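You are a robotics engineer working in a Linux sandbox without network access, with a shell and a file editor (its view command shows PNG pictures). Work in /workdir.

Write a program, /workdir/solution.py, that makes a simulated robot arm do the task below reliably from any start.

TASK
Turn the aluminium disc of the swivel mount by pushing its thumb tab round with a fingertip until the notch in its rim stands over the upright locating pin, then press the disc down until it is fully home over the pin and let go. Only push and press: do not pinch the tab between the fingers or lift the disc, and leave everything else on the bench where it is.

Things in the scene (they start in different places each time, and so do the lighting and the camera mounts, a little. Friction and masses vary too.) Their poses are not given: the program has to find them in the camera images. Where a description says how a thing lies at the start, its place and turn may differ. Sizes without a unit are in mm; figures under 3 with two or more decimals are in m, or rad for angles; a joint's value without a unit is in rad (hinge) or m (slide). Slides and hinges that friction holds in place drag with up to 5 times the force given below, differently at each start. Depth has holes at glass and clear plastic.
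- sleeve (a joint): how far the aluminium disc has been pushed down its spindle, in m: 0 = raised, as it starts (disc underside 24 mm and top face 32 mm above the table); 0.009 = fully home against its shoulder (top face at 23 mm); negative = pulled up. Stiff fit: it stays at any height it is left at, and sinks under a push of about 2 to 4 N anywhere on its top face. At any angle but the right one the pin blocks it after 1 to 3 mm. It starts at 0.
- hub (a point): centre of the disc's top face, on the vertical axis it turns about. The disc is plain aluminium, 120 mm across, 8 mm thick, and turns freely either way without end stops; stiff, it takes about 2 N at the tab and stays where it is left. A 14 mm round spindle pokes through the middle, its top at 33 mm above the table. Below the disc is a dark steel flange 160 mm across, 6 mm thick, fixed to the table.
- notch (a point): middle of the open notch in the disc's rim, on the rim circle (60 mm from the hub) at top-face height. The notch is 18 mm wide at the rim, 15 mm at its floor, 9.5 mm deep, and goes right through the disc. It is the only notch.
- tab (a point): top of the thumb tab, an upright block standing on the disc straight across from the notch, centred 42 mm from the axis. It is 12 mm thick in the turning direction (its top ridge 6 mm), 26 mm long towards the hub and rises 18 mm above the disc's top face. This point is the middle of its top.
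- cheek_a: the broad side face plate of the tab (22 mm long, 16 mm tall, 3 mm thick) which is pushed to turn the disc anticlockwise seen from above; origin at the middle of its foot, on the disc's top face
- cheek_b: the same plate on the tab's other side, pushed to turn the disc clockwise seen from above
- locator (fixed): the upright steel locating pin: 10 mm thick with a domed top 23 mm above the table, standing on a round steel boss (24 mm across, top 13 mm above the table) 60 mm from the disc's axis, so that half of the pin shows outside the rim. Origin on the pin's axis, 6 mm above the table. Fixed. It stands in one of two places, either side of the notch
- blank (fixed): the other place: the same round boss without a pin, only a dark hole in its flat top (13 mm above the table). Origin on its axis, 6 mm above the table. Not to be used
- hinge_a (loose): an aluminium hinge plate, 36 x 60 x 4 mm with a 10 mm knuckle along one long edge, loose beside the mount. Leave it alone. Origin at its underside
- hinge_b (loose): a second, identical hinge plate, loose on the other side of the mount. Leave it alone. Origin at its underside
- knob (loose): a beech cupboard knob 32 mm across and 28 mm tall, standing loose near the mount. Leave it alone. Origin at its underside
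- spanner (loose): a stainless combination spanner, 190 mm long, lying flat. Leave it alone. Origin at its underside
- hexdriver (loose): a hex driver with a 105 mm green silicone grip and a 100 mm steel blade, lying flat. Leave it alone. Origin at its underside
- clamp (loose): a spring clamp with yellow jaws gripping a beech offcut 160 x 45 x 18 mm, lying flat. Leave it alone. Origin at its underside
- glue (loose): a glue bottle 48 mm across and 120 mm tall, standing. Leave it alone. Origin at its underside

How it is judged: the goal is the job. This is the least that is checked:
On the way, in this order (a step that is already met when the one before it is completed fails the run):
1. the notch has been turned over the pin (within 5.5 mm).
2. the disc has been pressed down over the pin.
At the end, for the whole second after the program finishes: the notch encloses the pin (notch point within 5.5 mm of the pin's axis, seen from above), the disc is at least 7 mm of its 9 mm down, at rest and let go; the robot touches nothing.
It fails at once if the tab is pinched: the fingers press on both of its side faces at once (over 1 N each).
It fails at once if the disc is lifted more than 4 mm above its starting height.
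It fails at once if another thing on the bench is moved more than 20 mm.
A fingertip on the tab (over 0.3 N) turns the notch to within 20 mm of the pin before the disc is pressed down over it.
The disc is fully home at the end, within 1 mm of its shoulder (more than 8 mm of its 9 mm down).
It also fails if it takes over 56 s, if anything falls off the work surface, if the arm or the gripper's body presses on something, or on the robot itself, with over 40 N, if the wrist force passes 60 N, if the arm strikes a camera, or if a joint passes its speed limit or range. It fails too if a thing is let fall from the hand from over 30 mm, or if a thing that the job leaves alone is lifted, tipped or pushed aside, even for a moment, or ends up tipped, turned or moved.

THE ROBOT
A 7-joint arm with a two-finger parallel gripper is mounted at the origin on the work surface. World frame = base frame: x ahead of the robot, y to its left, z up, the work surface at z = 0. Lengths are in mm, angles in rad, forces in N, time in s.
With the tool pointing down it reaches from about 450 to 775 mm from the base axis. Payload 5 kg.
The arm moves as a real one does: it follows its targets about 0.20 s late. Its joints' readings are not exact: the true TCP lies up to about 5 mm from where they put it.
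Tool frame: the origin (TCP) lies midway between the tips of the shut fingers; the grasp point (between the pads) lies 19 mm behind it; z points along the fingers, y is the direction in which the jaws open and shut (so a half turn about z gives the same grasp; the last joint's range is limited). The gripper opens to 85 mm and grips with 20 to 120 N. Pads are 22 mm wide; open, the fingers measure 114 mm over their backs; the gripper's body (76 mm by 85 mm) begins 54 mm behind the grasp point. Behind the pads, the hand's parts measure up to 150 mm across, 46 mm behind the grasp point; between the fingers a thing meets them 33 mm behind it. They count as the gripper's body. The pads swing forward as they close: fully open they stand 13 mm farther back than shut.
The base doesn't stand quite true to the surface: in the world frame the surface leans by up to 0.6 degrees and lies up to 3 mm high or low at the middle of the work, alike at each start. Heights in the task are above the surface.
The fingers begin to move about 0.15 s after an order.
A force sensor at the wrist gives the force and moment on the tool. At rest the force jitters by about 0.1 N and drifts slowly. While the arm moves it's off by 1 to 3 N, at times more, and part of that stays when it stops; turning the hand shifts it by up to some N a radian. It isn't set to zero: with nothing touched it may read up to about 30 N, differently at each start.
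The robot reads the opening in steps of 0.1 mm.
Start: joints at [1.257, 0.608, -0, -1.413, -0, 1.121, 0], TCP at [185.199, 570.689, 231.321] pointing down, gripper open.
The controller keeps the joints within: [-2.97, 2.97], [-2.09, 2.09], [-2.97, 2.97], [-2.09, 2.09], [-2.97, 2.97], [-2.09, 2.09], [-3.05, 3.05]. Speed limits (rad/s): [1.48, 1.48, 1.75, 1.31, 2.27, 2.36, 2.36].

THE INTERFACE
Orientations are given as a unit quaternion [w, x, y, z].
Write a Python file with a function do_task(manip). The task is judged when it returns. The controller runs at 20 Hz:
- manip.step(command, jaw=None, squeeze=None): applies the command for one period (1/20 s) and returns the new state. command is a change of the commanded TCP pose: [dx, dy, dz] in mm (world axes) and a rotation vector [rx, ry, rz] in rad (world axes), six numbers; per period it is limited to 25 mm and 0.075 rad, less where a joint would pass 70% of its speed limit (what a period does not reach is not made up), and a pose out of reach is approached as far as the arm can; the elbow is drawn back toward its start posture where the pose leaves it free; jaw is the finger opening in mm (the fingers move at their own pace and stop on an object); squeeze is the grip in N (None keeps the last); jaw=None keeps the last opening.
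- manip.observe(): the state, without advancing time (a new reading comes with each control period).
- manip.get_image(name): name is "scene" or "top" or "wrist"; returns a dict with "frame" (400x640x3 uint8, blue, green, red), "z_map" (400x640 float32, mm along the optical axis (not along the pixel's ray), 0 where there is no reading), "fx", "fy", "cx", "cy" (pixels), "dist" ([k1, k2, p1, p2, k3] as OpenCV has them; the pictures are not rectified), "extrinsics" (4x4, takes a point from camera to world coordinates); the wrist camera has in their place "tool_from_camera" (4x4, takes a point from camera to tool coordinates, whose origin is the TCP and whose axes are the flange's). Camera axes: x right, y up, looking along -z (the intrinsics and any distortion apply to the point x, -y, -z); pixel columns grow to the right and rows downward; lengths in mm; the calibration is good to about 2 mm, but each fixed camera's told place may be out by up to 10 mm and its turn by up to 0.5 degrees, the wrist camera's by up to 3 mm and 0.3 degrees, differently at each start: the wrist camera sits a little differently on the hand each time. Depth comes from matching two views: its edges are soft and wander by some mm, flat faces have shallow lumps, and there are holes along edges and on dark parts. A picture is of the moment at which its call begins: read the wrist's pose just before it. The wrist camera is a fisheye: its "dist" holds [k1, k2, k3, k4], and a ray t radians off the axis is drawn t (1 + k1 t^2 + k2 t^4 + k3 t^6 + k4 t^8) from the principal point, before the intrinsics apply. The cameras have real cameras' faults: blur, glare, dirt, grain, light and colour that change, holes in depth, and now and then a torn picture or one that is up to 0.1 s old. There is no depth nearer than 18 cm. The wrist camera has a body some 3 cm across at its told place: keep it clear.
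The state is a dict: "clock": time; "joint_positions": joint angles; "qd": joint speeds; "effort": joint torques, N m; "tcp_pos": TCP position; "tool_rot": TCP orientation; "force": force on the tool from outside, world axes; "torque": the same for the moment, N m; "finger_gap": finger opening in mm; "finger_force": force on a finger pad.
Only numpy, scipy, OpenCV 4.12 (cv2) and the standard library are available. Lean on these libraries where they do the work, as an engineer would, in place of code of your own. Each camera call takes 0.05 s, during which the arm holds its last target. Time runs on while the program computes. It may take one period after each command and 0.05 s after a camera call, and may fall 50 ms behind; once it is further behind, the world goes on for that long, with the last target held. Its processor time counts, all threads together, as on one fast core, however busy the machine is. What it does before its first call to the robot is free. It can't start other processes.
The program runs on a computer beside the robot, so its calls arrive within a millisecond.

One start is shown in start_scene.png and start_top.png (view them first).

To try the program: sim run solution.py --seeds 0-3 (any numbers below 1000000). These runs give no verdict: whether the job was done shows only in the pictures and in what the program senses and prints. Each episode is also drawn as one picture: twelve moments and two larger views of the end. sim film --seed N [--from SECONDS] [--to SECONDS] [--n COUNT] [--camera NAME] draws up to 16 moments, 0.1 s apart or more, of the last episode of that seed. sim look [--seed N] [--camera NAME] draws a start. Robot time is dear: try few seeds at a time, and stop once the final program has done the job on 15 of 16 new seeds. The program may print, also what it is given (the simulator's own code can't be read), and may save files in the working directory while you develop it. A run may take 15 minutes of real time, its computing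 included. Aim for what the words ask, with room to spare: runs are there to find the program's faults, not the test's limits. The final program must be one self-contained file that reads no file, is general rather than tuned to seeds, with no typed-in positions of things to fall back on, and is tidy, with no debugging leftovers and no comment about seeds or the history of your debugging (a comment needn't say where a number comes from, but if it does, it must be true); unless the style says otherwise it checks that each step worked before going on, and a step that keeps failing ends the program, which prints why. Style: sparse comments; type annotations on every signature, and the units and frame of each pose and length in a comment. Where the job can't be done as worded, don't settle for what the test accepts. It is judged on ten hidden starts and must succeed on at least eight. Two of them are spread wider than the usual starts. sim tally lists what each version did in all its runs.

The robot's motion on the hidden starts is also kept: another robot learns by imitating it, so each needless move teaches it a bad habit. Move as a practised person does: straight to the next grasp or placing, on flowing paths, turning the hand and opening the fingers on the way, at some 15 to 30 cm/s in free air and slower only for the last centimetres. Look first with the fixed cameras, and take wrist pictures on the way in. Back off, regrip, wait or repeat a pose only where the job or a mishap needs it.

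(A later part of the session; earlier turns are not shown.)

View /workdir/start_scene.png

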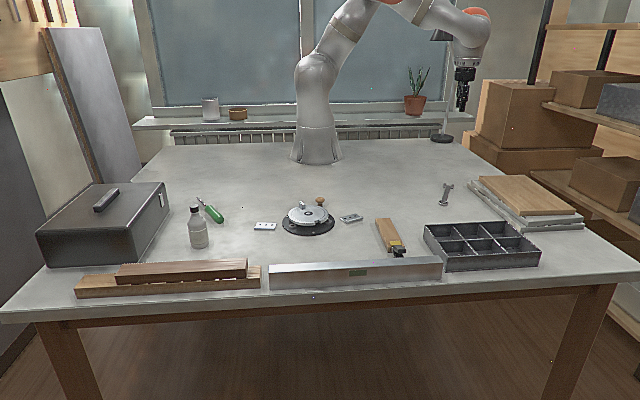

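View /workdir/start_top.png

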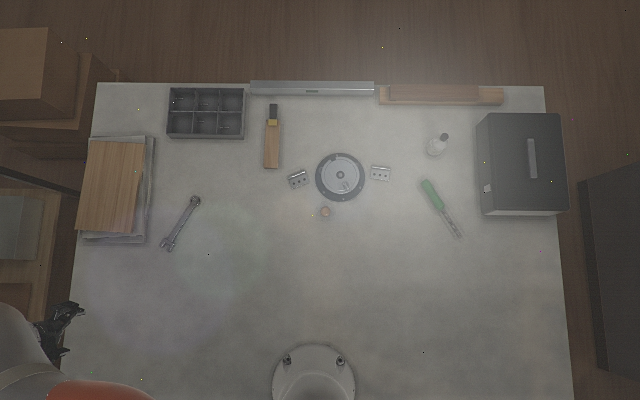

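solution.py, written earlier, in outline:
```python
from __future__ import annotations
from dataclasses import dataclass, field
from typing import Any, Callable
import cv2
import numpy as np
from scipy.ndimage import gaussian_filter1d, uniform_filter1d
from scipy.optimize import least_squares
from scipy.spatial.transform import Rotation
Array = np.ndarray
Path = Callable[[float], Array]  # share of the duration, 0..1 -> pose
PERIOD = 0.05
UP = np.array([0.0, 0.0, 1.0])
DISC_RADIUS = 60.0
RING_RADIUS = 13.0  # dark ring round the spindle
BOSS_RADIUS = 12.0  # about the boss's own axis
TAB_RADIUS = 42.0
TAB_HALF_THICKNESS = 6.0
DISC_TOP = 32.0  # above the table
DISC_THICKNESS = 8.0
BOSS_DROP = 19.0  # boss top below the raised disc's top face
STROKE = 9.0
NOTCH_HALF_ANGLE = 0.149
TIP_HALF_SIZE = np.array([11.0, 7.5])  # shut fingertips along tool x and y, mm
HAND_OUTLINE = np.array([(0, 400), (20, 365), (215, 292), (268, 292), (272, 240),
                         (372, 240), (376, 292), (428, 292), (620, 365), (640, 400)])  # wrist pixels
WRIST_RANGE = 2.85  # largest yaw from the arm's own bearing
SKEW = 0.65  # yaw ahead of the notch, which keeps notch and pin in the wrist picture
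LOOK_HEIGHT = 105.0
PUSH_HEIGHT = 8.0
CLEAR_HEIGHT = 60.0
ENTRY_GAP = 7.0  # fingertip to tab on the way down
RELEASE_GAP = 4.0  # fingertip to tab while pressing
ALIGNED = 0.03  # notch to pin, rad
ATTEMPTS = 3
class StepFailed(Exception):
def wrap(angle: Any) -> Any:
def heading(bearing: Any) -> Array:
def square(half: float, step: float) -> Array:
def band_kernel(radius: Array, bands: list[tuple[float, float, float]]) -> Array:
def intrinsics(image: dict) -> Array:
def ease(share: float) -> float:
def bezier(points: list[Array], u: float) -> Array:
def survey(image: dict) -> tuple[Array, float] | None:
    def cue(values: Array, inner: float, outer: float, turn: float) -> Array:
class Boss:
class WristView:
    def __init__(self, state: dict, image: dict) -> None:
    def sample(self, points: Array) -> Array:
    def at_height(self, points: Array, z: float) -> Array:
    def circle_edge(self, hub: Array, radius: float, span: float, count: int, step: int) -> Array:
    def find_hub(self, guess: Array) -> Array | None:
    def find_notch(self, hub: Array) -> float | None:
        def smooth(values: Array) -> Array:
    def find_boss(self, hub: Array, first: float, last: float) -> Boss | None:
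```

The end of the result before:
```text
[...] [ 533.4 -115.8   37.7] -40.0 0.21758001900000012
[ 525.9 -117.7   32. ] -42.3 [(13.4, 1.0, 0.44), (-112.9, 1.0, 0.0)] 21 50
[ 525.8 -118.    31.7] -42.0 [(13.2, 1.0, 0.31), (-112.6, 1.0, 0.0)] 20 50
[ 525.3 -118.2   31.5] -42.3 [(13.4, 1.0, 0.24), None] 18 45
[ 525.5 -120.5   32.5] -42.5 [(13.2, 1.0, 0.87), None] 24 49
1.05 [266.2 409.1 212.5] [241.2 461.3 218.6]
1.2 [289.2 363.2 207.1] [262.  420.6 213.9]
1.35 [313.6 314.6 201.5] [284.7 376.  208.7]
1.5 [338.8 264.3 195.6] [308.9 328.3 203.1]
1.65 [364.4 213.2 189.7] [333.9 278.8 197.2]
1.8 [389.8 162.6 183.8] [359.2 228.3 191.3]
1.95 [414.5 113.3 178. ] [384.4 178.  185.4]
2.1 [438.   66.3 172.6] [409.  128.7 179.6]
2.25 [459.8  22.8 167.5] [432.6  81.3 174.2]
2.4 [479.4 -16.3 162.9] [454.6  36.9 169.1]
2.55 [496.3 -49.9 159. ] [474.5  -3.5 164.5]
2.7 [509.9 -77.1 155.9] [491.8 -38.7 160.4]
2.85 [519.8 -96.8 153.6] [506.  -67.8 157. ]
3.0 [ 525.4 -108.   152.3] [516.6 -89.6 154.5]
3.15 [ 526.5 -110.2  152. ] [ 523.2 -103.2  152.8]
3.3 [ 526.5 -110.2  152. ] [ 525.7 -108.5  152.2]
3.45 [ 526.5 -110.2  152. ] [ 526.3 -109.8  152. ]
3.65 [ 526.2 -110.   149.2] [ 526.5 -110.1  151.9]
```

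```bash
cd /workdir; cp solution.py part_vision.py; cat > part_motion.py <<'E'


# ------------------------------------------------------------ what is known

@dataclass
class Mount:
    """Running estimates. Medians drop the odd late or torn picture."""

    hub: Array  # world, mm
    notch: float  # bearing before the push
    hubs: list[Array] = field(default_factory=list)
    notches: list[float] = field(default_factory=list)
    bosses: dict[int, list[float]] = field(default_factory=lambda: {1: [], -1: []})  # bearings by side
    pin_vote: float = 0.0  # its sign is the side of the notch on which the pin stands

    def add_hub(self, hub: Array) -> None:
        self.hubs.append(hub)
        self.hub = np.median(self.hubs[-5:], axis=0)

    def add_notch(self, bearing: float) -> None:
        self.notches.append(self.notch + wrap(bearing - self.notch))
        self.notch = float(np.median(self.notches[-5:]))

    def add_boss(self, view: WristView, hub: Array, side: int) -> None:
        if len(self.bosses[side]) >= 3:
            ends = self.boss(side) + np.array([-0.2, 0.2])
        else:
            ends = np.sort(self.notch + side * np.array([0.3, 2.0]))
        boss = view.find_boss(hub, *ends)
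        if boss:
            self.bosses[side].append(boss.bearing)
            self.pin_vote += side * max(boss.hole_seen - 0.1, 0) * (0.5 - boss.hole)

    def boss(self, side: int) -> float:
        return float(np.median(self.bosses[side][-7:]))


# -------------------------------------------------------------------- motion

class Arm:
    """Follows timed paths, taking wrist pictures on the way."""

    def __init__(self, manip: Any) -> None:
        self.manip = manip
        self.state = manip.observe()
        self.target = np.append(self.state["tcp_pos"], 0.0)  # commanded pose
        self.target = self.pose

    @property
    def pose(self) -> Array:
        x_axis = Rotation.from_quat(self.state["tool_rot"], scalar_first=True).as_matrix()[:, 0]
        yaw = self.target[3] + wrap(np.arctan2(x_axis[1], x_axis[0]) - self.target[3])
        return np.append(self.state["tcp_pos"], yaw)

    def command(self, pose: Array) -> None:
        change = pose - self.target
        change /= max(1.0, np.linalg.norm(change[:3]) / 22, abs(change[3]) / 0.07)
        self.target = self.target + change
        self.state = self.manip.step([*change[:3], 0.0, 0.0, change[3]], jaw=0.0, squeeze=60.0)

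    def picture(self) -> WristView:
        self.state = self.manip.observe()
        return WristView(self.state, self.manip.get_image("wrist"))

    def follow(self, path: Path, duration: float, look: Callable[[], None] | None = None,
               look_from: float = 0.0, guard: Callable[[], None] | None = None) -> None:
        """Runs along a path that `look` may shift; such shifts are blended in."""
        began, elapsed, steps = self.manip.observe()["clock"], 0.0, 0
        slack = self.target - path(0.0)
        while elapsed < duration:
            due = self.manip.observe()["clock"] - began + PERIOD
            elapsed = min(due, elapsed + 1.35 * PERIOD, duration)
            slack *= 0.7
            self.command(path(elapsed / duration) + slack)
            steps += 1
            if guard:
                guard()
            if look and steps % 3 == 0 and look_from <= elapsed < duration - 2 * PERIOD:
                before = path(elapsed / duration)
                look()
                slack += before - path(elapsed / duration)


def standoff(skew: float) -> float:
    """Distance (mm) from the tab's mid-plane to the TCP when the fingertip just touches it."""
    return TAB_HALF_THICKNESS + TIP_HALF_SIZE @ np.abs([np.sin(skew), np.cos(skew)])


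def hand_yaw(hub: Array, wanted: float) -> float:
    arm_bearing = np.arctan2(hub[1], hub[0])
    return float(np.clip(wanted, arm_bearing - WRIST_RANGE, arm_bearing + WRIST_RANGE))


def pushing_pose(hub: Array, notch: float, side: int, gap: float, height: float) -> Array:
    """Pose with a fingertip's corner `gap` mm behind the tab, for a turn towards `side`."""
    yaw = hand_yaw(hub, notch + side * SKEW)
    across = side * (standoff(yaw - notch) + gap) * heading(notch + np.pi / 2)
    return np.append(hub - (TAB_RADIUS - 4) * heading(notch) + across + height * UP, yaw)


def pushed_notch(hub: Array, pose: Array, side: int, about: float) -> float:
    """Bearing of the notch, near `about`, if the fingertip at `pose` touches the tab."""
    to_hub = (hub - pose[:3])[:2]
    bearing = np.arctan2(to_hub[1], to_hub[0])
    bearing += side * np.arcsin(min(standoff(pose[3] - about) / np.linalg.norm(to_hub), 1.0))
    return about + wrap(bearing - about)


class Job:
    def __init__(self, manip: Any) -> None:
        self.arm = Arm(manip)
        for _ in range(ATTEMPTS):
            found = survey(manip.get_image("top"))
            if found:
                break
        else:
            raise StepFailed("the top camera does not show the disc")
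        self.mount = Mount(*found)
        self.side = 1

    def study(self, sides: tuple[int, ...]) -> None:
        view = self.arm.picture()
        hub = view.find_hub(self.mount.hub)
        if hub is None:
            return
        self.mount.add_hub(hub)
        notch = view.find_notch(hub)
        if notch is not None:
            self.mount.add_notch(notch)
            for side in sides:
                self.mount.add_boss(view, hub, side)

    def look_pose(self) -> Array:
        yaw = hand_yaw(self.mount.hub, self.mount.notch + SKEW)
        return np.append(self.mount.hub - 10 * heading(yaw) + LOOK_HEIGHT * UP, yaw)

    def approach(self) -> None:
        mount, arm = self.mount, self.arm
        start, end = arm.target, self.look_pose()
        duration = max(np.linalg.norm((end - start)[:3]) / 230, abs(end[3] - start[3]) / 0.7, 0.8)
        arrival = np.append(SINK_SPEED * UP, 0) * duration / 3
        arm.follow(lambda u: bezier([start, start, end + arrival, end], u), duration,
                   lambda: self.study((1,)), duration - 0.75)
        for _ in range(6):
            if abs(mount.pin_vote) > 0.2:
                break
            arm.follow(lambda u: self.look_pose(), 3 * PERIOD)
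            self.study((1, -1))
        else:
            raise StepFailed("cannot tell the pin from the blank")
        self.side = int(np.sign(mount.pin_vote))

    def descend(self) -> None:
        mount, arm = self.mount, self.arm
        start = arm.target

        def path(u: float) -> Array:
            end = pushing_pose(mount.hub, mount.notch, self.side, ENTRY_GAP, PUSH_HEIGHT)
            pose = start + (end - start) * ease(min(u / 0.75, 1.0))
            pose[2] = bezier([start[2], start[2] - SINK_SPEED * duration / 3, end[2], end[2]], u)
            return pose

        duration = max(1.3, abs(mount.notch + self.side * SKEW - start[3]) / 0.7)
        arm.follow(path, duration, lambda: self.study((self.side,)))

    def turn(self) -> None:
        mount, arm, side = self.mount, self.arm, self.side
        leads = []
        first = mount.notch - side * ENTRY_GAP / TAB_RADIUS

        def aim() -> float:
            return mount.boss(side) - (np.median(leads[-5:]) if leads else side * 0.1)

        def watch() -> None:
            view = arm.picture()
            hub = view.find_hub(mount.hub)
            if hub is None:
                return
            mount.add_hub(hub)
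            mount.add_boss(view, hub, side)
            notch = view.find_notch(hub)
            if notch is not None and side * wrap(notch - mount.notch) > 0.08 and side * wrap(mount.boss(side) - notch) > 0.3:
                leads.append(wrap(notch - pushed_notch(hub, arm.pose, side, notch)))

        duration = 0.6 + abs(aim() - first) / 0.7
        arm.follow(lambda u: pushing_pose(mount.hub, first + (aim() - first) * ease(u), side, 0, PUSH_HEIGHT),
                   duration, watch)
        print("leads", np.degrees(leads).round(1), "boss", np.degrees(mount.bosses[side]).round(1), mount.pin_vote)
        self.aim = aim()
        arm.follow(lambda u: pushing_pose(mount.hub, self.aim, side, 0, PUSH_HEIGHT), 0.3)
        arm.picture()

    def press(self) -> None:
        mount, arm, side = self.mount, self.arm, self.side
        arm.follow(lambda u: pushing_pose(mount.hub, self.aim, side, RELEASE_GAP * ease(u), PUSH_HEIGHT - 3 * u), 0.4)
        arm.follow(lambda u: arm.target, 0.3)
        zero = arm.state["force"]
        while arm.state["force"][2] - zero[2] < 22 and arm.target[2] > mount.hub[2] - 16:
            arm.command(arm.target - [0, 0, 0.25, 0])
        arm.follow(lambda u: arm.target, 0.3)
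        start = arm.target
        arm.follow(lambda u: start + np.append(CLEAR_HEIGHT * UP, 0) * ease(u), 0.8)
        arm.follow(lambda u: arm.target, 0.3)
        arm.picture()

SINK_SPEED = 70.0

def do_task(manip: Any) -> None:
    cv2.setNumThreads(1)
    job = Job(manip)
    job.approach()
    job.descend()
    job.turn()
    job.press()
E
cat > part_log.py <<'E'


_do = do_task
def do_task(manip):
    import pickle, time
    class W:
        def __init__(s): s.L=[]; s.I=[]; s.cmd=None
        def observe(s): return manip.observe()
        def step(s,c,**k):
            r=manip.step(c,**k); s.L.append((np.array(c),r)); return r
        def get_image(s,n):
            o=manip.observe(); i=manip.get_image(n); s.I.append((n,o,i)); return i
    w=W(); tag='%d'%abs(manip.observe()['force'][0]*1e5)
    try: _do(w)
    finally:
        print('tag',tag); pickle.dump((w.L,w.I),open('data/r_%s.pkl'%tag,'wb'))
E
cat part_vision.py part_motion.py > solution.py; cat solution.py part_log.py > dev.py; sim run dev.py --seeds 1-2
```

```text
seed 1: ran (15.46 s, 0.06 s of it while the program computed)
  peaks (forces smoothed over 0.04 s; joint_speed as a share of its limit): {'wrist_N': 30.75, 'joint_speed': 0.42}
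  printed:
    leads [-3.7 -3.5 -3.6 -3.8 -3.8 -4.  -4.3] boss [-56.4 -61.4 -61.4 -61.3 -61.3 -61.3 -61.3 -61.3 -60.8 -61.3 -61.2 -61.2
     -61.2 -61.7 -61.7 -61.7 -61.7 -61.7 -61.7 -61.7 -61.2] -4.872755794227125
    tag 63774
seed 2: ran (14.95 s, 0.05 s of it while the program computed)
  peaks (forces smoothed over 0.04 s; joint_speed as a share of its limit): {'wrist_N': 30.72, 'joint_speed': 0.41}
  printed:
    leads [-2.2 -2.2 -1.9 -1.9 -1.8 -1.9] boss [-112.5 -112.9 -112.6 -113.1 -112.7 -113.2 -112.8 -113.2 -112.8 -112.8
     -112.8 -112.8 -112.8 -113.3 -113.3 -113.3 -113.3 -113.2 -113.2 -113.2] -4.089987154969806
    tag 18894
seed 1 drawn, picture: /workdir/pics/film_10_1.png
seed 2 drawn, picture: /workdir/pics/film_10_2.png
2 run
```

```bash
cd /workdir; cat > an.py <<'E'
from solution import *
import pickle,sys
rows=[]
for tag in sys.argv[1:]:
    L,I=pickle.load(open(f'data/r_{tag}.pkl','rb'))
    h0,a=survey(I[0][2]);W=[x for x in I if x[0]=='wrist']
    for n,s,im in W:
        v=WristView(s,im);h=v.find_hub(h0)
        if h is None: print(s['clock'],None);continue
        n=v.find_notch(h);b=[v.find_boss(h,a+.3,a+2),v.find_boss(h,a-2,a-.3)]
        print(round(s['clock'],2),s['tcp_pos'].round(1),h.round(1),n and round(np.degrees(n),1),[x and (round(float(np.degrees(x.bearing)),1),round(x.hole,2),round(x.hole_seen,2)) for x in b])
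    p=L[0][1]['tcp_pos'].copy()
    for i,(c,s) in enumerate(L):
        p=p+c[:3]
        if s['tcp_pos'][2]<50 and (i%3==0 or s['force'][2]-L[0][1]['force'][2]>1): print(round(s['clock'],2),p.round(2),s['tcp_pos'].round(2),(s['force']-L[0][1]['force']).round(1))
    k=[1,len(W)//2+2,len(W)-6,len(W)-2,len(W)-1,4]
    rows+= [np.hstack([W[j][2]['frame'] for j in k[:3]]),np.hstack([W[j][2]['frame'] for j in k[3:]])]
cv2.imwrite('a.png',np.vstack(rows))
E
python3 an.py 63774 18894
```

View /workdir/a.png

View /workdir/pics/film_10_1.png

```text
2.81 [540.8  36.3 181.1] [624.3 -79.7  34.7] 16.0 [(64.2, 0.96, 1.0), None]
3.01 [564.7  -0.6 172.4] [625.4 -80.4  33.7] 16.5 [(64.2, 1.0, 1.0), None]
3.21 [585.7 -32.6 162.1] [626.  -80.6  32.9] 16.7 [(64.2, 1.0, 1.0), None]
3.66 [610.3 -70.7 133.2] [626.7 -80.3  33.2] 17.5 [(64.7, 1.0, 0.87), None]
3.86 [611.  -73.9 120.9] [626.7 -80.3  33.3] 17.5 [(64.7, 1.0, 0.74), None]
4.06 [609.5 -78.8 107.7] [626.6 -80.1  33.1] 17.2 [(64.2, 1.0, 0.71), (-61.1, 0.0, 0.0)]
4.26 [607.3 -85.3  95.8] [626.7 -79.7  33. ] 17.0 [(64.2, 1.0, 0.36), (-61.6, 0.0, 0.0)]
4.46 [605.2 -92.3  85.7] [626.9 -79.2  33. ] 17.0 [(64.2, 1.0, 0.05), (-61.6, 0.0, -0.0)]
4.66 [603.1 -99.3  76.3] [627.3 -78.7  33.3] 17.3 [(64.2, 0.0, 0.0), (-61.6, 0.0, 0.02)]
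4.86 [ 601.  -106.1   66.8] [627.7 -78.5  33.7] 17.5 [(64.7, 0.0, 0.0), (-61.6, 0.0, 0.36)]
5.06 [ 599.  -112.5   55.3] [628.2 -78.4  34.1] 17.8 [None, (-61.6, 0.0, 0.74)]
5.26 [ 598.2 -114.7   46.7] [628.3 -78.4  33.8] 18.3 [None, (-61.1, 0.0, 0.87)]
5.61 [ 599.1 -114.3   41.8] [628.2 -78.4  33.5] 18.8 [None, (-61.1, 0.0, 0.87)]
5.81 [ 600.4 -112.9   41.6] [628.1 -78.4  33.4] 18.5 [None, (-61.1, 0.0, 0.74)]
6.01 [ 599.9 -110.8   41.7] [628.1 -78.3  33.4] 18.5 [None, (-61.1, 0.0, 0.74)]
6.21 [ 597.8 -108.3   41.7] [628.1 -78.4  33.5] 15.5 [None, (-61.6, 0.0, 0.74)]
6.41 [ 594.8 -104.5   41.6] [628.3 -78.2  33.5] 8.8 [None, (-61.6, 0.0, 0.74)]
6.61 [591.5 -99.5  41.6] [628.5 -78.1  33.5] 0.8 [None, (-61.6, 0.0, 0.74)]
6.81 [588.7 -93.3  41.5] [628.7 -78.1  33.6] -8.2 [None, (-61.6, 0.0, 0.68)]
7.01 [586.9 -86.6  41.5] [629. -78.  34.] -17.7 [None, (-61.6, 0.0, 0.56)]
7.21 [586.2 -79.6  41.5] [629.3 -77.9  34.1] -27.0 [None, (-61.6, 0.0, 0.41)]
7.41 [586.6 -72.9  41.5] [629.5 -77.9  34. ] -36.0 [None, (-61.6, 0.0, 0.23)]
7.61 [588.  -66.8  41.6] [629.8 -78.   33.9] -44.5 [None, (-61.6, 0.0, 0.09)]
7.81 [589.8 -61.9  41.8] [629.9 -78.   33.9] -51.5 [None, (-61.6, 1.0, -0.0)]
8.01 [591.6 -58.4  41.9] [630.  -78.1  33.9] -56.7 [None, (-61.6, 1.0, 0.0)]
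8.46 [593.4 -55.9  41.9] [630.1 -78.2  33.9] -61.2 [None, (-61.1, 1.0, 0.0)]
14.11 [590.4 -57.9  81.1] [629.8 -78.5  24.6] -61.5 [None, (-59.6, 1.0, 0.0)]
5.21 [ 598.36 -114.79   42.8 ] [ 598.27 -114.44   48.18] [-0.4  0.2 -0.2]
5.41 [ 598.84 -114.54   41.47] [ 598.34 -114.73   43.33] [-0.7 -0.1 -0.1]
5.56 [ 600.5  -113.27   41.61] [ 598.74 -114.53   41.96] [-0.2 -0.   0.3]
5.76 [ 600.52 -111.49   41.66] [ 600.2  -113.25   41.62] [-0.5  0.2 -0. ]
5.96 [ 598.53 -108.96   41.67] [ 600.19 -111.42   41.65] [-0.8  0.  -0.2]
6.16 [ 595.52 -105.41   41.61] [ 598.45 -109.04   41.69] [ 0.7 -2.1 -1.1]
6.36 [ 592.21 -100.75   41.54] [ 595.51 -105.52   41.62] [-0.3 -2.3 -1. ]
6.56 [589.13 -94.73  41.51] [ 592.3  -100.86   41.56] [-0.  -1.8 -0.4]
6.76 [586.94 -87.95  41.5 ] [589.33 -94.89  41.51] [ 0.3 -2.7 -0.1]
6.96 [585.97 -80.89  41.5 ] [587.26 -88.17  41.53] [-0.5 -1.9 -0.3]
7.16 [586.24 -74.03  41.51] [586.24 -81.23  41.51] [-0.3 -1.5 -0.5]
7.36 [587.56 -67.72  41.55] [586.43 -74.44  41.52] [-1.3 -2.8  0.2]
7.56 [589.47 -62.52  41.77] [587.62 -68.19  41.55] [-1.1 -2.7 -0.4]
7.76 [591.42 -58.7   41.91] [589.41 -63.    41.74] [-1.2 -2.9  0.4]
7.96 [592.94 -56.39  41.96] [591.24 -59.17  41.86] [-1.1 -1.5 -0.4]
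8.16 [593.6  -55.72  41.98] [592.66 -56.81  41.89] [-1.3 -1.3 -0.9]
8.31 [593.72 -55.73  41.98] [593.22 -56.09  41.89] [-2.1 -1.1 -0.6]
8.46 [593.76 -55.73  41.99] [593.45 -55.91  41.89] [-2.1 -1.1 -0.8]
8.66 [592.71 -56.41  40.86] [593.49 -55.9   41.76] [-2.2 -0.8 -0.3]
8.76 [591.47 -57.19  40.11] [593.15 -56.14  41.35] [-0.8  0.2  1.1]
8.81 [590.93 -57.53  39.74] [592.83 -56.35  41.07] [-0.4  0.6  0.4]
8.96 [590.4  -57.86  38.99] [591.41 -57.23  40.02] [-0.9  0.7  0. ]
9.11 [590.4  -57.86  38.99] [590.63 -57.69  39.26] [-0.5  0.4 -0. ]
9.26 [590.4  -57.86  38.99] [590.43 -57.82  39.05] [-0.4  0.6  0.2]
9.41 [590.4  -57.86  38.24] [590.4  -57.85  38.9 ] [-0.5  0.7  0.1]
9.56 [590.4  -57.86  37.49] [590.38 -57.85  38.37] [-0.3  0.7  0.3]
9.71 [590.4  -57.86  36.74] [590.37 -57.87  37.68] [-0.3  0.8  0.4]
9.86 [590.4  -57.86  35.99] [590.37 -57.88  36.94] [-0.5  0.6  0.3]
10.01 [590.4  -57.86  35.24] [590.37 -57.86  36.19] [-0.6  0.6  0.1]
10.16 [590.4  -57.86  34.49] [590.39 -57.87  35.46] [-0.5  0.5  0.4]
10.31 [590.4  -57.86  33.74] [590.38 -57.86  34.71] [-0.2  0.5  0.1]
10.46 [590.4  -57.86  32.99] [590.38 -57.86  33.96] [-0.5  0.7  1.2]
10.51 [590.4  -57.86  32.74] [590.38 -57.86  33.73] [-1.   0.9  3.8]
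10.56 [590.4  -57.86  32.49] [590.4  -57.84  33.54] [-1.7  1.   5.3]
10.61 [590.4  -57.86  32.24] [590.41 -57.84  33.32] [-1.6  1.   5.3]
10.66 [590.4  -57.86  31.99] [590.41 -57.84  33.08] [-1.8  0.9  5.3]
10.71 [590.4  -57.86  31.74] [590.41 -57.85  32.83] [-1.8  0.8  5.4]
10.76 [590.4  -57.86  31.49] [590.42 -57.87  32.58] [-1.9  0.9  5.1]
10.81 [590.4  -57.86  31.24] [590.41 -57.85  32.32] [-1.9  0.8  5.3]
10.86 [590.4  -57.86  30.99] [590.42 -57.86  32.08] [-1.7  0.9  5.4]
10.91 [590.4  -57.86  30.74] [590.41 -57.88  31.83] [-1.6  0.8  5.4]
10.96 [590.4  -57.86  30.49] [590.41 -57.87  31.58] [-1.7  0.8  5.5]
11.01 [590.4  -57.86  30.24] [590.42 -57.87  31.34] [-1.8  0.7  5.3]
11.06 [590.4  -57.86  29.99] [590.42 -57.87  31.08] [-1.9  0.8  5.3]
11.11 [590.4  -57.86  29.74] [590.42 -57.88  30.83] [-1.7  0.7  5.2]
11.16 [590.4  -57.86  29.49] [590.42 -57.89  30.58] [-1.7  0.6  5. ]
11.21 [590.4  -57.86  29.24] [590.41 -57.89  30.33] [-1.8  0.5  5.4]
11.26 [590.4  -57.86  28.99] [590.41 -57.88  30.08] [-1.7  0.5  5.3]
11.31 [590.4  -57.86  28.74] [590.42 -57.89  29.83] [-1.9  0.5  5.2]
11.36 [590.4  -57.86  28.49] [590.41 -57.89  29.58] [-1.7  0.4  5.3]
11.41 [590.4  -57.86  28.24] [590.42 -57.88  29.33] [-1.6  0.3  5. ]
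11.46 [590.4  -57.86  27.99] [590.41 -57.9   29.08] [-1.7  0.2  5.3]
11.51 [590.4  -57.86  27.74] [590.4  -57.9   28.83] [-1.6  0.   5.2]
11.56 [590.4  -57.86  27.49] [590.41 -57.91  28.58] [-1.7  0.1  5.3]
11.61 [590.4  -57.86  27.24] [590.42 -57.9   28.34] [-1.9  0.2  5.2]
11.66 [590.4  -57.86  26.99] [590.41 -57.9   28.08] [-1.8 -0.   5.3]
11.71 [590.4  -57.86  26.74] [590.42 -57.91  27.84] [-1.8 -0.1  5.1]
11.76 [590.4  -57.86  26.49] [590.42 -57.91  27.58] [-1.7  0.1  5.2]
11.81 [590.4  -57.86  26.24] [590.41 -57.92  27.33] [-1.9  0.1  5. ]
11.86 [590.4  -57.86  25.99] [590.41 -57.92  27.09] [-2.  -0.1  5.3]
11.91 [590.4  -57.86  25.74] [590.42 -57.92  26.84] [-1.9  0.   5.3]
11.96 [590.4  -57.86  25.49] [590.41 -57.92  26.58] [-1.7 -0.2  5.2]
12.01 [590.4  -57.86  25.24] [590.41 -57.92  26.33] [-1.6 -0.4  5.1]
12.06 [590.4  -57.86  24.99] [590.42 -57.93  26.09] [-1.8 -0.2  5.3]
12.11 [590.4  -57.86  24.74] [590.43 -57.92  25.84] [-1.8 -0.3  5.1]
12.16 [590.4  -57.86  24.49] [590.42 -57.94  25.59] [-1.7 -0.2  5.2]
12.21 [590.4  -57.86  24.24] [590.43 -57.94  25.35] [-1.8 -0.1  5.4]
12.26 [590.4  -57.86  23.99] [590.43 -57.93  25.1 ] [-1.9  0.   5.4]
12.31 [590.4  -57.86  23.74] [590.43 -57.92  24.84] [-1.8 -0.2  5.4]
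12.36 [590.4  -57.86  23.49] [590.42 -57.94  24.59] [-1.8 -0.2  5.3]
12.41 [590.4  -57.86  23.24] [590.43 -57.94  24.36] [-2.5 -0.1  7.8]
12.46 [590.4  -57.86  22.99] [590.43 -57.93  24.15] [-3.2  0.2 10.3]
12.51 [590.4  -57.86  22.74] [590.44 -57.92  23.95] [-4.   0.4 12.8]
12.56 [590.4  -57.86  22.49] [590.44 -57.9   23.75] [-4.5  0.6 15. ]
12.61 [590.4  -57.86  22.24] [590.46 -57.91  23.56] [-5.3  0.9 17.4]
12.66 [590.4  -57.86  21.99] [590.45 -57.9   23.37] [-6.1  1.1 19.8]
12.71 [590.4  -57.86  21.74] [590.48 -57.87  23.19] [-6.7  1.4 22.3]
12.76 [590.4  -57.86  21.74] [590.49 -57.86  22.99] [-7.5  1.7 24.5]
12.81 [590.4  -57.86  21.74] [590.48 -57.84  22.8 ] [-8.   2.  26.3]
12.86 [590.4  -57.86  21.74] [590.5  -57.82  22.67] [-8.4  2.2 27.9]
12.91 [590.4  -57.86  21.74] [590.5  -57.83  22.59] [-8.6  2.3 28.7]
12.96 [590.4  -57.86  21.74] [590.52 -57.82  22.55] [-8.8  2.4 29.5]
13.01 [590.4  -57.86  21.74] [590.5  -57.81  22.51] [-9.   2.3 29.8]
13.06 [590.4  -57.86  22.41] [590.51 -57.81  22.49] [-9.1  2.3 30. ]
13.11 [590.4  -57.86  24.32] [590.51 -57.81  22.54] [-8.9  2.4 29.5]
13.16 [590.4  -57.86  27.27] [590.47 -57.81  22.79] [-8.3  2.  26.1]
13.21 [590.4  -57.86  31.11] [590.46 -57.83  23.5 ] [-5.5  1.1 17.4]
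13.26 [590.4  -57.86  35.65] [590.43 -57.88  24.78] [-1.   0.1  1.4]
13.31 [590.4  -57.86  40.72] [590.37 -57.87  26.84] [-0.   1.2 -0.9]
13.46 [590.4  -57.86  57.33] [590.38 -57.84  37.89] [-0.5  0.2 -0.2]
2.8 [470.6  -5.5 189.6] [ 524.7 -120.2   33.2] -43.5 [(11.2, 0.96, 0.47), None]
3.0 [489.2 -44.2 181.5] [ 525.3 -120.2   32.8] -43.0 [(12.2, 1.0, 0.57), None]
3.2 [505.2 -77.3 171.6] [ 525.9 -120.2   32.6] -42.8 [(12.7, 1.0, 0.67), None]
3.6 [ 522.1 -112.7  145.9] [ 526.3 -119.8   32. ] -42.3 [(13.2, 1.0, 0.74), (-112.6, 0.0, 0.0)]
3.8 [ 521.7 -114.9  132.8] [ 526.2 -119.7   32. ] -42.3 [(13.2, 1.0, 0.74), (-112.6, 0.0, 0.0)]
4.0 [ 517.4 -114.9  118.9] [ 526.  -119.4   31.8] -42.5 [(12.7, 1.0, 0.6), (-112.6, 0.0, 0.0)]
4.2 [ 511.1 -114.5  105.8] [ 525.9 -118.8   31.6] -42.5 [(12.7, 1.0, 0.33), (-113.1, 0.0, 0.0)]
4.4 [ 504.5 -114.2   94.4] [ 525.9 -118.3   31.7] -42.5 [(12.7, 1.0, 0.04), (-113.1, 1.0, 0.0)]
4.6 [ 497.8 -113.8   83.8] [ 526.2 -117.9   31.9] -42.5 [(13.2, 0.0, 0.0), (-113.1, 0.0, 0.16)]
4.8 [ 491.1 -113.3   72.8] [ 526.5 -117.5   32. ] -42.5 [(13.7, 0.0, -0.0), (-113.1, 0.0, 0.47)]
5.0 [ 484.6 -112.5   59.7] [ 526.8 -117.2   32.1] -42.2 [None, (-113.1, 0.0, 0.74)]
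5.2 [ 481.3 -111.8   47.9] [ 527.1 -117.2   32.8] -42.2 [None, (-113.1, 0.0, 0.87)]
5.55 [ 481.3 -111.2   40.6] [ 527.1 -117.2   32.3] -41.7 [None, (-112.6, 0.0, 0.87)]
5.75 [ 483.1 -111.1   40.1] [ 527.  -117.3   32.1] -41.7 [None, (-112.6, 0.0, 0.76)]
5.95 [ 484.6 -109.1   40.1] [ 527.  -117.1   32.1] -42.0 [None, (-112.6, 0.0, 0.74)]
6.15 [ 486.  -105.7   40.1] [ 527.1 -117.    32.4] -43.2 [None, (-113.1, 0.0, 0.74)]
6.35 [ 487.8 -100.9   40.1] [ 527.3 -116.8   32.5] -50.0 [None, (-113.1, 0.0, 0.74)]
6.55 [490.6 -95.5  40.1] [ 527.6 -116.5   32.3] -57.7 [None, (-113.1, 0.0, 0.73)]
6.75 [494.8 -89.6  40.2] [ 527.9 -116.2   32.4] -66.7 [None, (-113.1, 0.0, 0.6)]
6.95 [500.  -84.5  40.2] [ 528.4 -115.9   32.1] -76.0 [None, (-113.1, 0.0, 0.44)]
7.15 [505.7 -80.2  40.2] [ 528.8 -115.7   32.1] -85.0 [None, (-113.1, 0.0, 0.28)]
7.35 [511.7 -77.1  40.2] [ 529.1 -115.6   32. ] -93.7 [None, (-113.1, 0.0, 0.1)]
7.55 [517.2 -75.1  40.2] [ 529.5 -115.6   31.9] -101.0 [None, (-113.1, 1.0, 0.0)]
8.15 [524.9 -73.5  40. ] [ 529.8 -115.7   31.9] -111.5 [None, (-113.1, 1.0, 0.0)]
13.6 [521.6 -72.1  80. ] [ 529.3 -116.    22.5] -112.2 [None, (-111.6, 1.0, -0.0)]
5.2 [ 480.79 -111.35   41.35] [ 481.31 -111.85   47.93] [-0.4 -0.2 -0.7]
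5.4 [ 481.02 -110.95   39.98] [ 480.86 -111.4    42.27] [-0.6  0.3  0.1]
5.55 [ 483.35 -111.37   40.02] [ 481.29 -111.2    40.56] [-0.8 -0.  -0. ]
5.75 [ 484.77 -109.15   40.08] [ 483.09 -111.14   40.08] [-0.1 -0.6  0.1]
5.95 [ 486.15 -105.32   40.11] [ 484.62 -109.12   40.08] [-0.5 -0.2 -0.2]
6.15 [ 488.08 -100.41   40.13] [ 485.98 -105.68   40.09] [-1.8 -1.8 -0.7]
6.35 [491.   -95.02  40.23] [ 487.82 -100.92   40.1 ] [-2.6 -0.7 -0.5]
6.55 [495.52 -89.05  40.27] [490.63 -95.49  40.13] [-2.5 -1.1 -0.6]
6.75 [500.76 -84.01  40.29] [494.84 -89.63  40.15] [-2.8  0.7 -0. ]
6.95 [506.55 -79.99  40.34] [499.96 -84.46  40.18] [-3.7  1.7  0.6]
7.15 [512.61 -77.02  40.35] [505.69 -80.24  40.21] [-2.8  2.6  1.1]
7.25 [514.59 -76.24  40.34] [508.9  -78.45  40.24] [-3.3  3.   1.1]
7.3 [516.41 -75.62  40.33] [510.27 -77.75  40.24] [-2.9  3.   1.1]
7.35 [518.02 -75.15  40.32] [511.69 -77.12  40.24] [-3.9  3.7  0.5]
7.55 [522.25 -74.16  40.18] [517.16 -75.14  40.23] [-2.4  3.   1.2]
7.65 [523.35 -73.93  40.15] [519.62 -74.46  40.18] [-2.2  2.6  1.2]
7.75 [524.75 -73.68  40.11] [521.5  -74.1   40.15] [-2.1  2.4  0.8]
7.8 [525.03 -73.63  40.1 ] [522.37 -73.87  40.11] [-2.5  2.3  1.6]
7.85 [525.14 -73.59  40.09] [523.13 -73.74  40.1 ] [-2.5  1.6  1.2]
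7.9 [525.17 -73.58  40.09] [523.77 -73.66  40.09] [-2.5  1.3  1.5]
7.95 [525.19 -73.56  40.09] [524.19 -73.58  40.08] [-2.3  1.3  1.6]
8.0 [525.21 -73.55  40.08] [524.49 -73.52  40.06] [-1.9  1.2  1.9]
8.05 [525.22 -73.55  40.08] [524.69 -73.51  40.05] [-1.9  1.3  1.8]
8.1 [525.23 -73.54  40.08] [524.81 -73.51  40.05] [-1.9  1.1  2.2]
8.15 [525.23 -73.54  40.08] [524.89 -73.48  40.04] [-2.   1.   1.9]
8.25 [525.08 -73.47  39.7 ] [524.99 -73.46  40.03] [-2.2  1.   1.7]
8.3 [524.66 -73.31  39.33] [525.   -73.46  40.01] [-2.1  0.9  1.8]
8.35 [524.06 -73.07  38.95] [524.98 -73.44  39.91] [-1.9  0.8  2.4]
8.4 [523.38 -72.81  38.58] [524.85 -73.39  39.73] [-1.2  0.6  2.9]
8.45 [522.7  -72.54  38.2 ] [524.58 -73.29  39.47] [-0.5 -0.1  1.6]
8.55 [521.68 -72.14  37.45] [523.68 -72.96  38.81] [ 0.1 -0.  -0.1]
8.7 [521.52 -72.08  37.08] [522.23 -72.38  37.76] [-0.1 -0.1 -0.1]
8.85 [521.52 -72.08  37.08] [521.66 -72.15  37.23] [-0.  -0.1 -0. ]
9.0 [521.52 -72.08  36.58] [521.54 -72.1   37.09] [ 0.1 -0.1 -0. ]
9.15 [521.52 -72.08  35.83] [521.51 -72.09  36.67] [ 0.2 -0.3 -0.1]
9.3 [521.52 -72.08  35.08] [521.5  -72.07  36.01] [ 0.1 -0.2 -0.1]
9.45 [521.52 -72.08  34.33] [521.49 -72.08  35.26] [-0.1 -0.1  0.1]
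9.6 [521.52 -72.08  33.58] [521.52 -72.08  34.53] [-0.2 -0.3  0.1]
9.75 [521.52 -72.08  32.83] [521.5  -72.08  33.78] [-0.  -0.1  0.2]
9.9 [521.52 -72.08  32.08] [521.51 -72.07  33.04] [-0.5  0.2  2.2]
9.95 [521.52 -72.08  31.83] [521.54 -72.07  32.83] [-0.9  0.4  4.3]
10.0 [521.52 -72.08  31.58] [521.56 -72.06  32.63] [-1.4  0.6  6.7]
10.05 [521.52 -72.08  31.33] [521.58 -72.05  32.42] [-1.6  0.8  9. ]
10.1 [521.52 -72.08  31.08] [521.6  -72.05  32.21] [-1.8  0.6  9.1]
10.15 [521.52 -72.08  30.83] [521.6  -72.05  31.97] [-1.9  0.5  9. ]
10.2 [521.52 -72.08  30.58] [521.6  -72.06  31.73] [-2.   0.4  9.2]
10.25 [521.52 -72.08  30.33] [521.6  -72.08  31.47] [-1.9  0.2  9.1]
10.3 [521.52 -72.08  30.08] [521.6  -72.08  31.23] [-1.8  0.3  9. ]
10.35 [521.52 -72.08  29.83] [521.6  -72.08  30.97] [-2.   0.3  9.1]
10.4 [521.52 -72.08  29.58] [521.59 -72.07  30.72] [-2.1  0.3  9.2]
10.45 [521.52 -72.08  29.33] [521.6  -72.08  30.48] [-2.   0.2  9.1]
10.5 [521.52 -72.08  29.08] [521.6  -72.09  30.23] [-2.1  0.1  9.2]
10.55 [521.52 -72.08  28.83] [521.58 -72.09  29.97] [-2.   0.2  9.1]
10.6 [521.52 -72.08  28.58] [521.6  -72.08  29.73] [-2.1  0.   9.2]
10.65 [521.52 -72.08  28.33] [521.58 -72.1   29.47] [-1.9  0.1  9.2]
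10.7 [521.52 -72.08  28.08] [521.6  -72.11  29.23] [-1.8  0.3  9.2]
10.75 [521.52 -72.08  27.83] [521.6  -72.11  28.98] [-1.8  0.1  9.2]
10.8 [521.52 -72.08  27.58] [521.59 -72.11  28.72] [-2.  -0.2  9.4]
10.85 [521.52 -72.08  27.33] [521.59 -72.12  28.47] [-2.1 -0.4  9.3]
10.9 [521.52 -72.08  27.08] [521.59 -72.11  28.22] [-2.  -0.3  9.4]
10.95 [521.52 -72.08  26.83] [521.6  -72.13  27.98] [-2.  -0.5  9.3]
11.0 [521.52 -72.08  26.58] [521.59 -72.12  27.73] [-2.  -0.5  9.2]
11.05 [521.52 -72.08  26.33] [521.59 -72.13  27.48] [-2.  -0.5  9.3]
11.1 [521.52 -72.08  26.08] [521.6  -72.13  27.23] [-2.1 -0.5  9.3]
11.15 [521.52 -72.08  25.83] [521.59 -72.14  26.98] [-2.  -0.4  9.2]
11.2 [521.52 -72.08  25.58] [521.6  -72.14  26.73] [-2.  -0.4  9.4]
11.25 [521.52 -72.08  25.33] [521.59 -72.14  26.48] [-2.2 -0.5  9.3]
11.3 [521.52 -72.08  25.08] [521.59 -72.14  26.23] [-2.1 -0.5  9.5]
11.35 [521.52 -72.08  24.83] [521.6  -72.14  25.98] [-2.1 -0.7  9.4]
11.4 [521.52 -72.08  24.58] [521.6  -72.15  25.73] [-2.1 -0.8  9.5]
11.45 [521.52 -72.08  24.33] [521.59 -72.17  25.48] [-2.2 -0.8  9.5]
11.5 [521.52 -72.08  24.08] [521.6  -72.16  25.23] [-2.2 -0.9  9.4]
11.55 [521.52 -72.08  23.83] [521.6  -72.16  24.98] [-2.1 -0.9  9.5]
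11.6 [521.52 -72.08  23.58] [521.6  -72.16  24.73] [-2.2 -0.9  9.2]
11.65 [521.52 -72.08  23.33] [521.6  -72.17  24.48] [-2.1 -1.   9.2]
11.7 [521.52 -72.08  23.08] [521.59 -72.17  24.23] [-2.1 -0.9  9.4]
11.75 [521.52 -72.08  22.83] [521.6  -72.17  23.98] [-1.9 -0.9  9.5]
11.8 [521.52 -72.08  22.58] [521.6  -72.18  23.74] [-2.1 -0.9  9.6]
11.85 [521.52 -72.08  22.33] [521.6  -72.19  23.48] [-1.8 -1.2  9.6]
11.9 [521.52 -72.08  22.08] [521.6  -72.19  23.24] [-2.1 -0.9 10.3]
11.95 [521.52 -72.08  21.83] [521.64 -72.16  23.02] [-2.1 -0.6 13. ]
12.0 [521.52 -72.08  21.58] [521.66 -72.17  22.8 ] [-2.2 -0.3 15. ]
12.05 [521.52 -72.08  21.33] [521.71 -72.15  22.61] [-2.3 -0.1 17. ]
12.1 [521.52 -72.08  21.08] [521.77 -72.14  22.41] [-2.5  0.3 18.9]
12.15 [521.52 -72.08  20.83] [521.81 -72.13  22.21] [-2.6  0.8 21. ]
12.2 [521.52 -72.08  20.58] [521.85 -72.12  22.01] [-2.8  0.8 23.3]
12.25 [521.52 -72.08  20.58] [521.91 -72.11  21.82] [-2.9  1.2 25.3]
12.3 [521.52 -72.08  20.58] [521.94 -72.09  21.63] [-3.1  1.5 27.3]
12.35 [521.52 -72.08  20.58] [521.97 -72.07  21.5 ] [-3.2  1.5 28.7]
12.4 [521.52 -72.08  20.58] [522.   -72.07  21.41] [-3.4  1.7 29.7]
12.45 [521.52 -72.08  20.58] [522.03 -72.07  21.36] [-3.3  1.6 30.1]
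12.5 [521.52 -72.08  20.58] [522.04 -72.08  21.32] [-3.4  1.6 30.4]
12.55 [521.52 -72.08  21.25] [522.04 -72.08  21.31] [-3.4  1.6 30.6]
12.6 [521.52 -72.08  23.16] [522.05 -72.08  21.35] [-3.5  1.4 30. ]
12.65 [521.52 -72.08  26.11] [521.99 -72.07  21.61] [-3.2  1.  27.1]
12.7 [521.52 -72.08  29.95] [521.93 -72.11  22.33] [-1.9 -0.5 19.1]
12.75 [521.52 -72.08  34.49] [521.83 -72.16  23.68] [ 0.7 -1.7  4.2]
12.9 [521.52 -72.08  50.58] [521.5  -72.04  32.41] [-0.4  0.3 -0.8]
13.05 [521.52 -72.08  66.66] [521.59 -72.05  46.59] [0.2 0.4 0.1]
```

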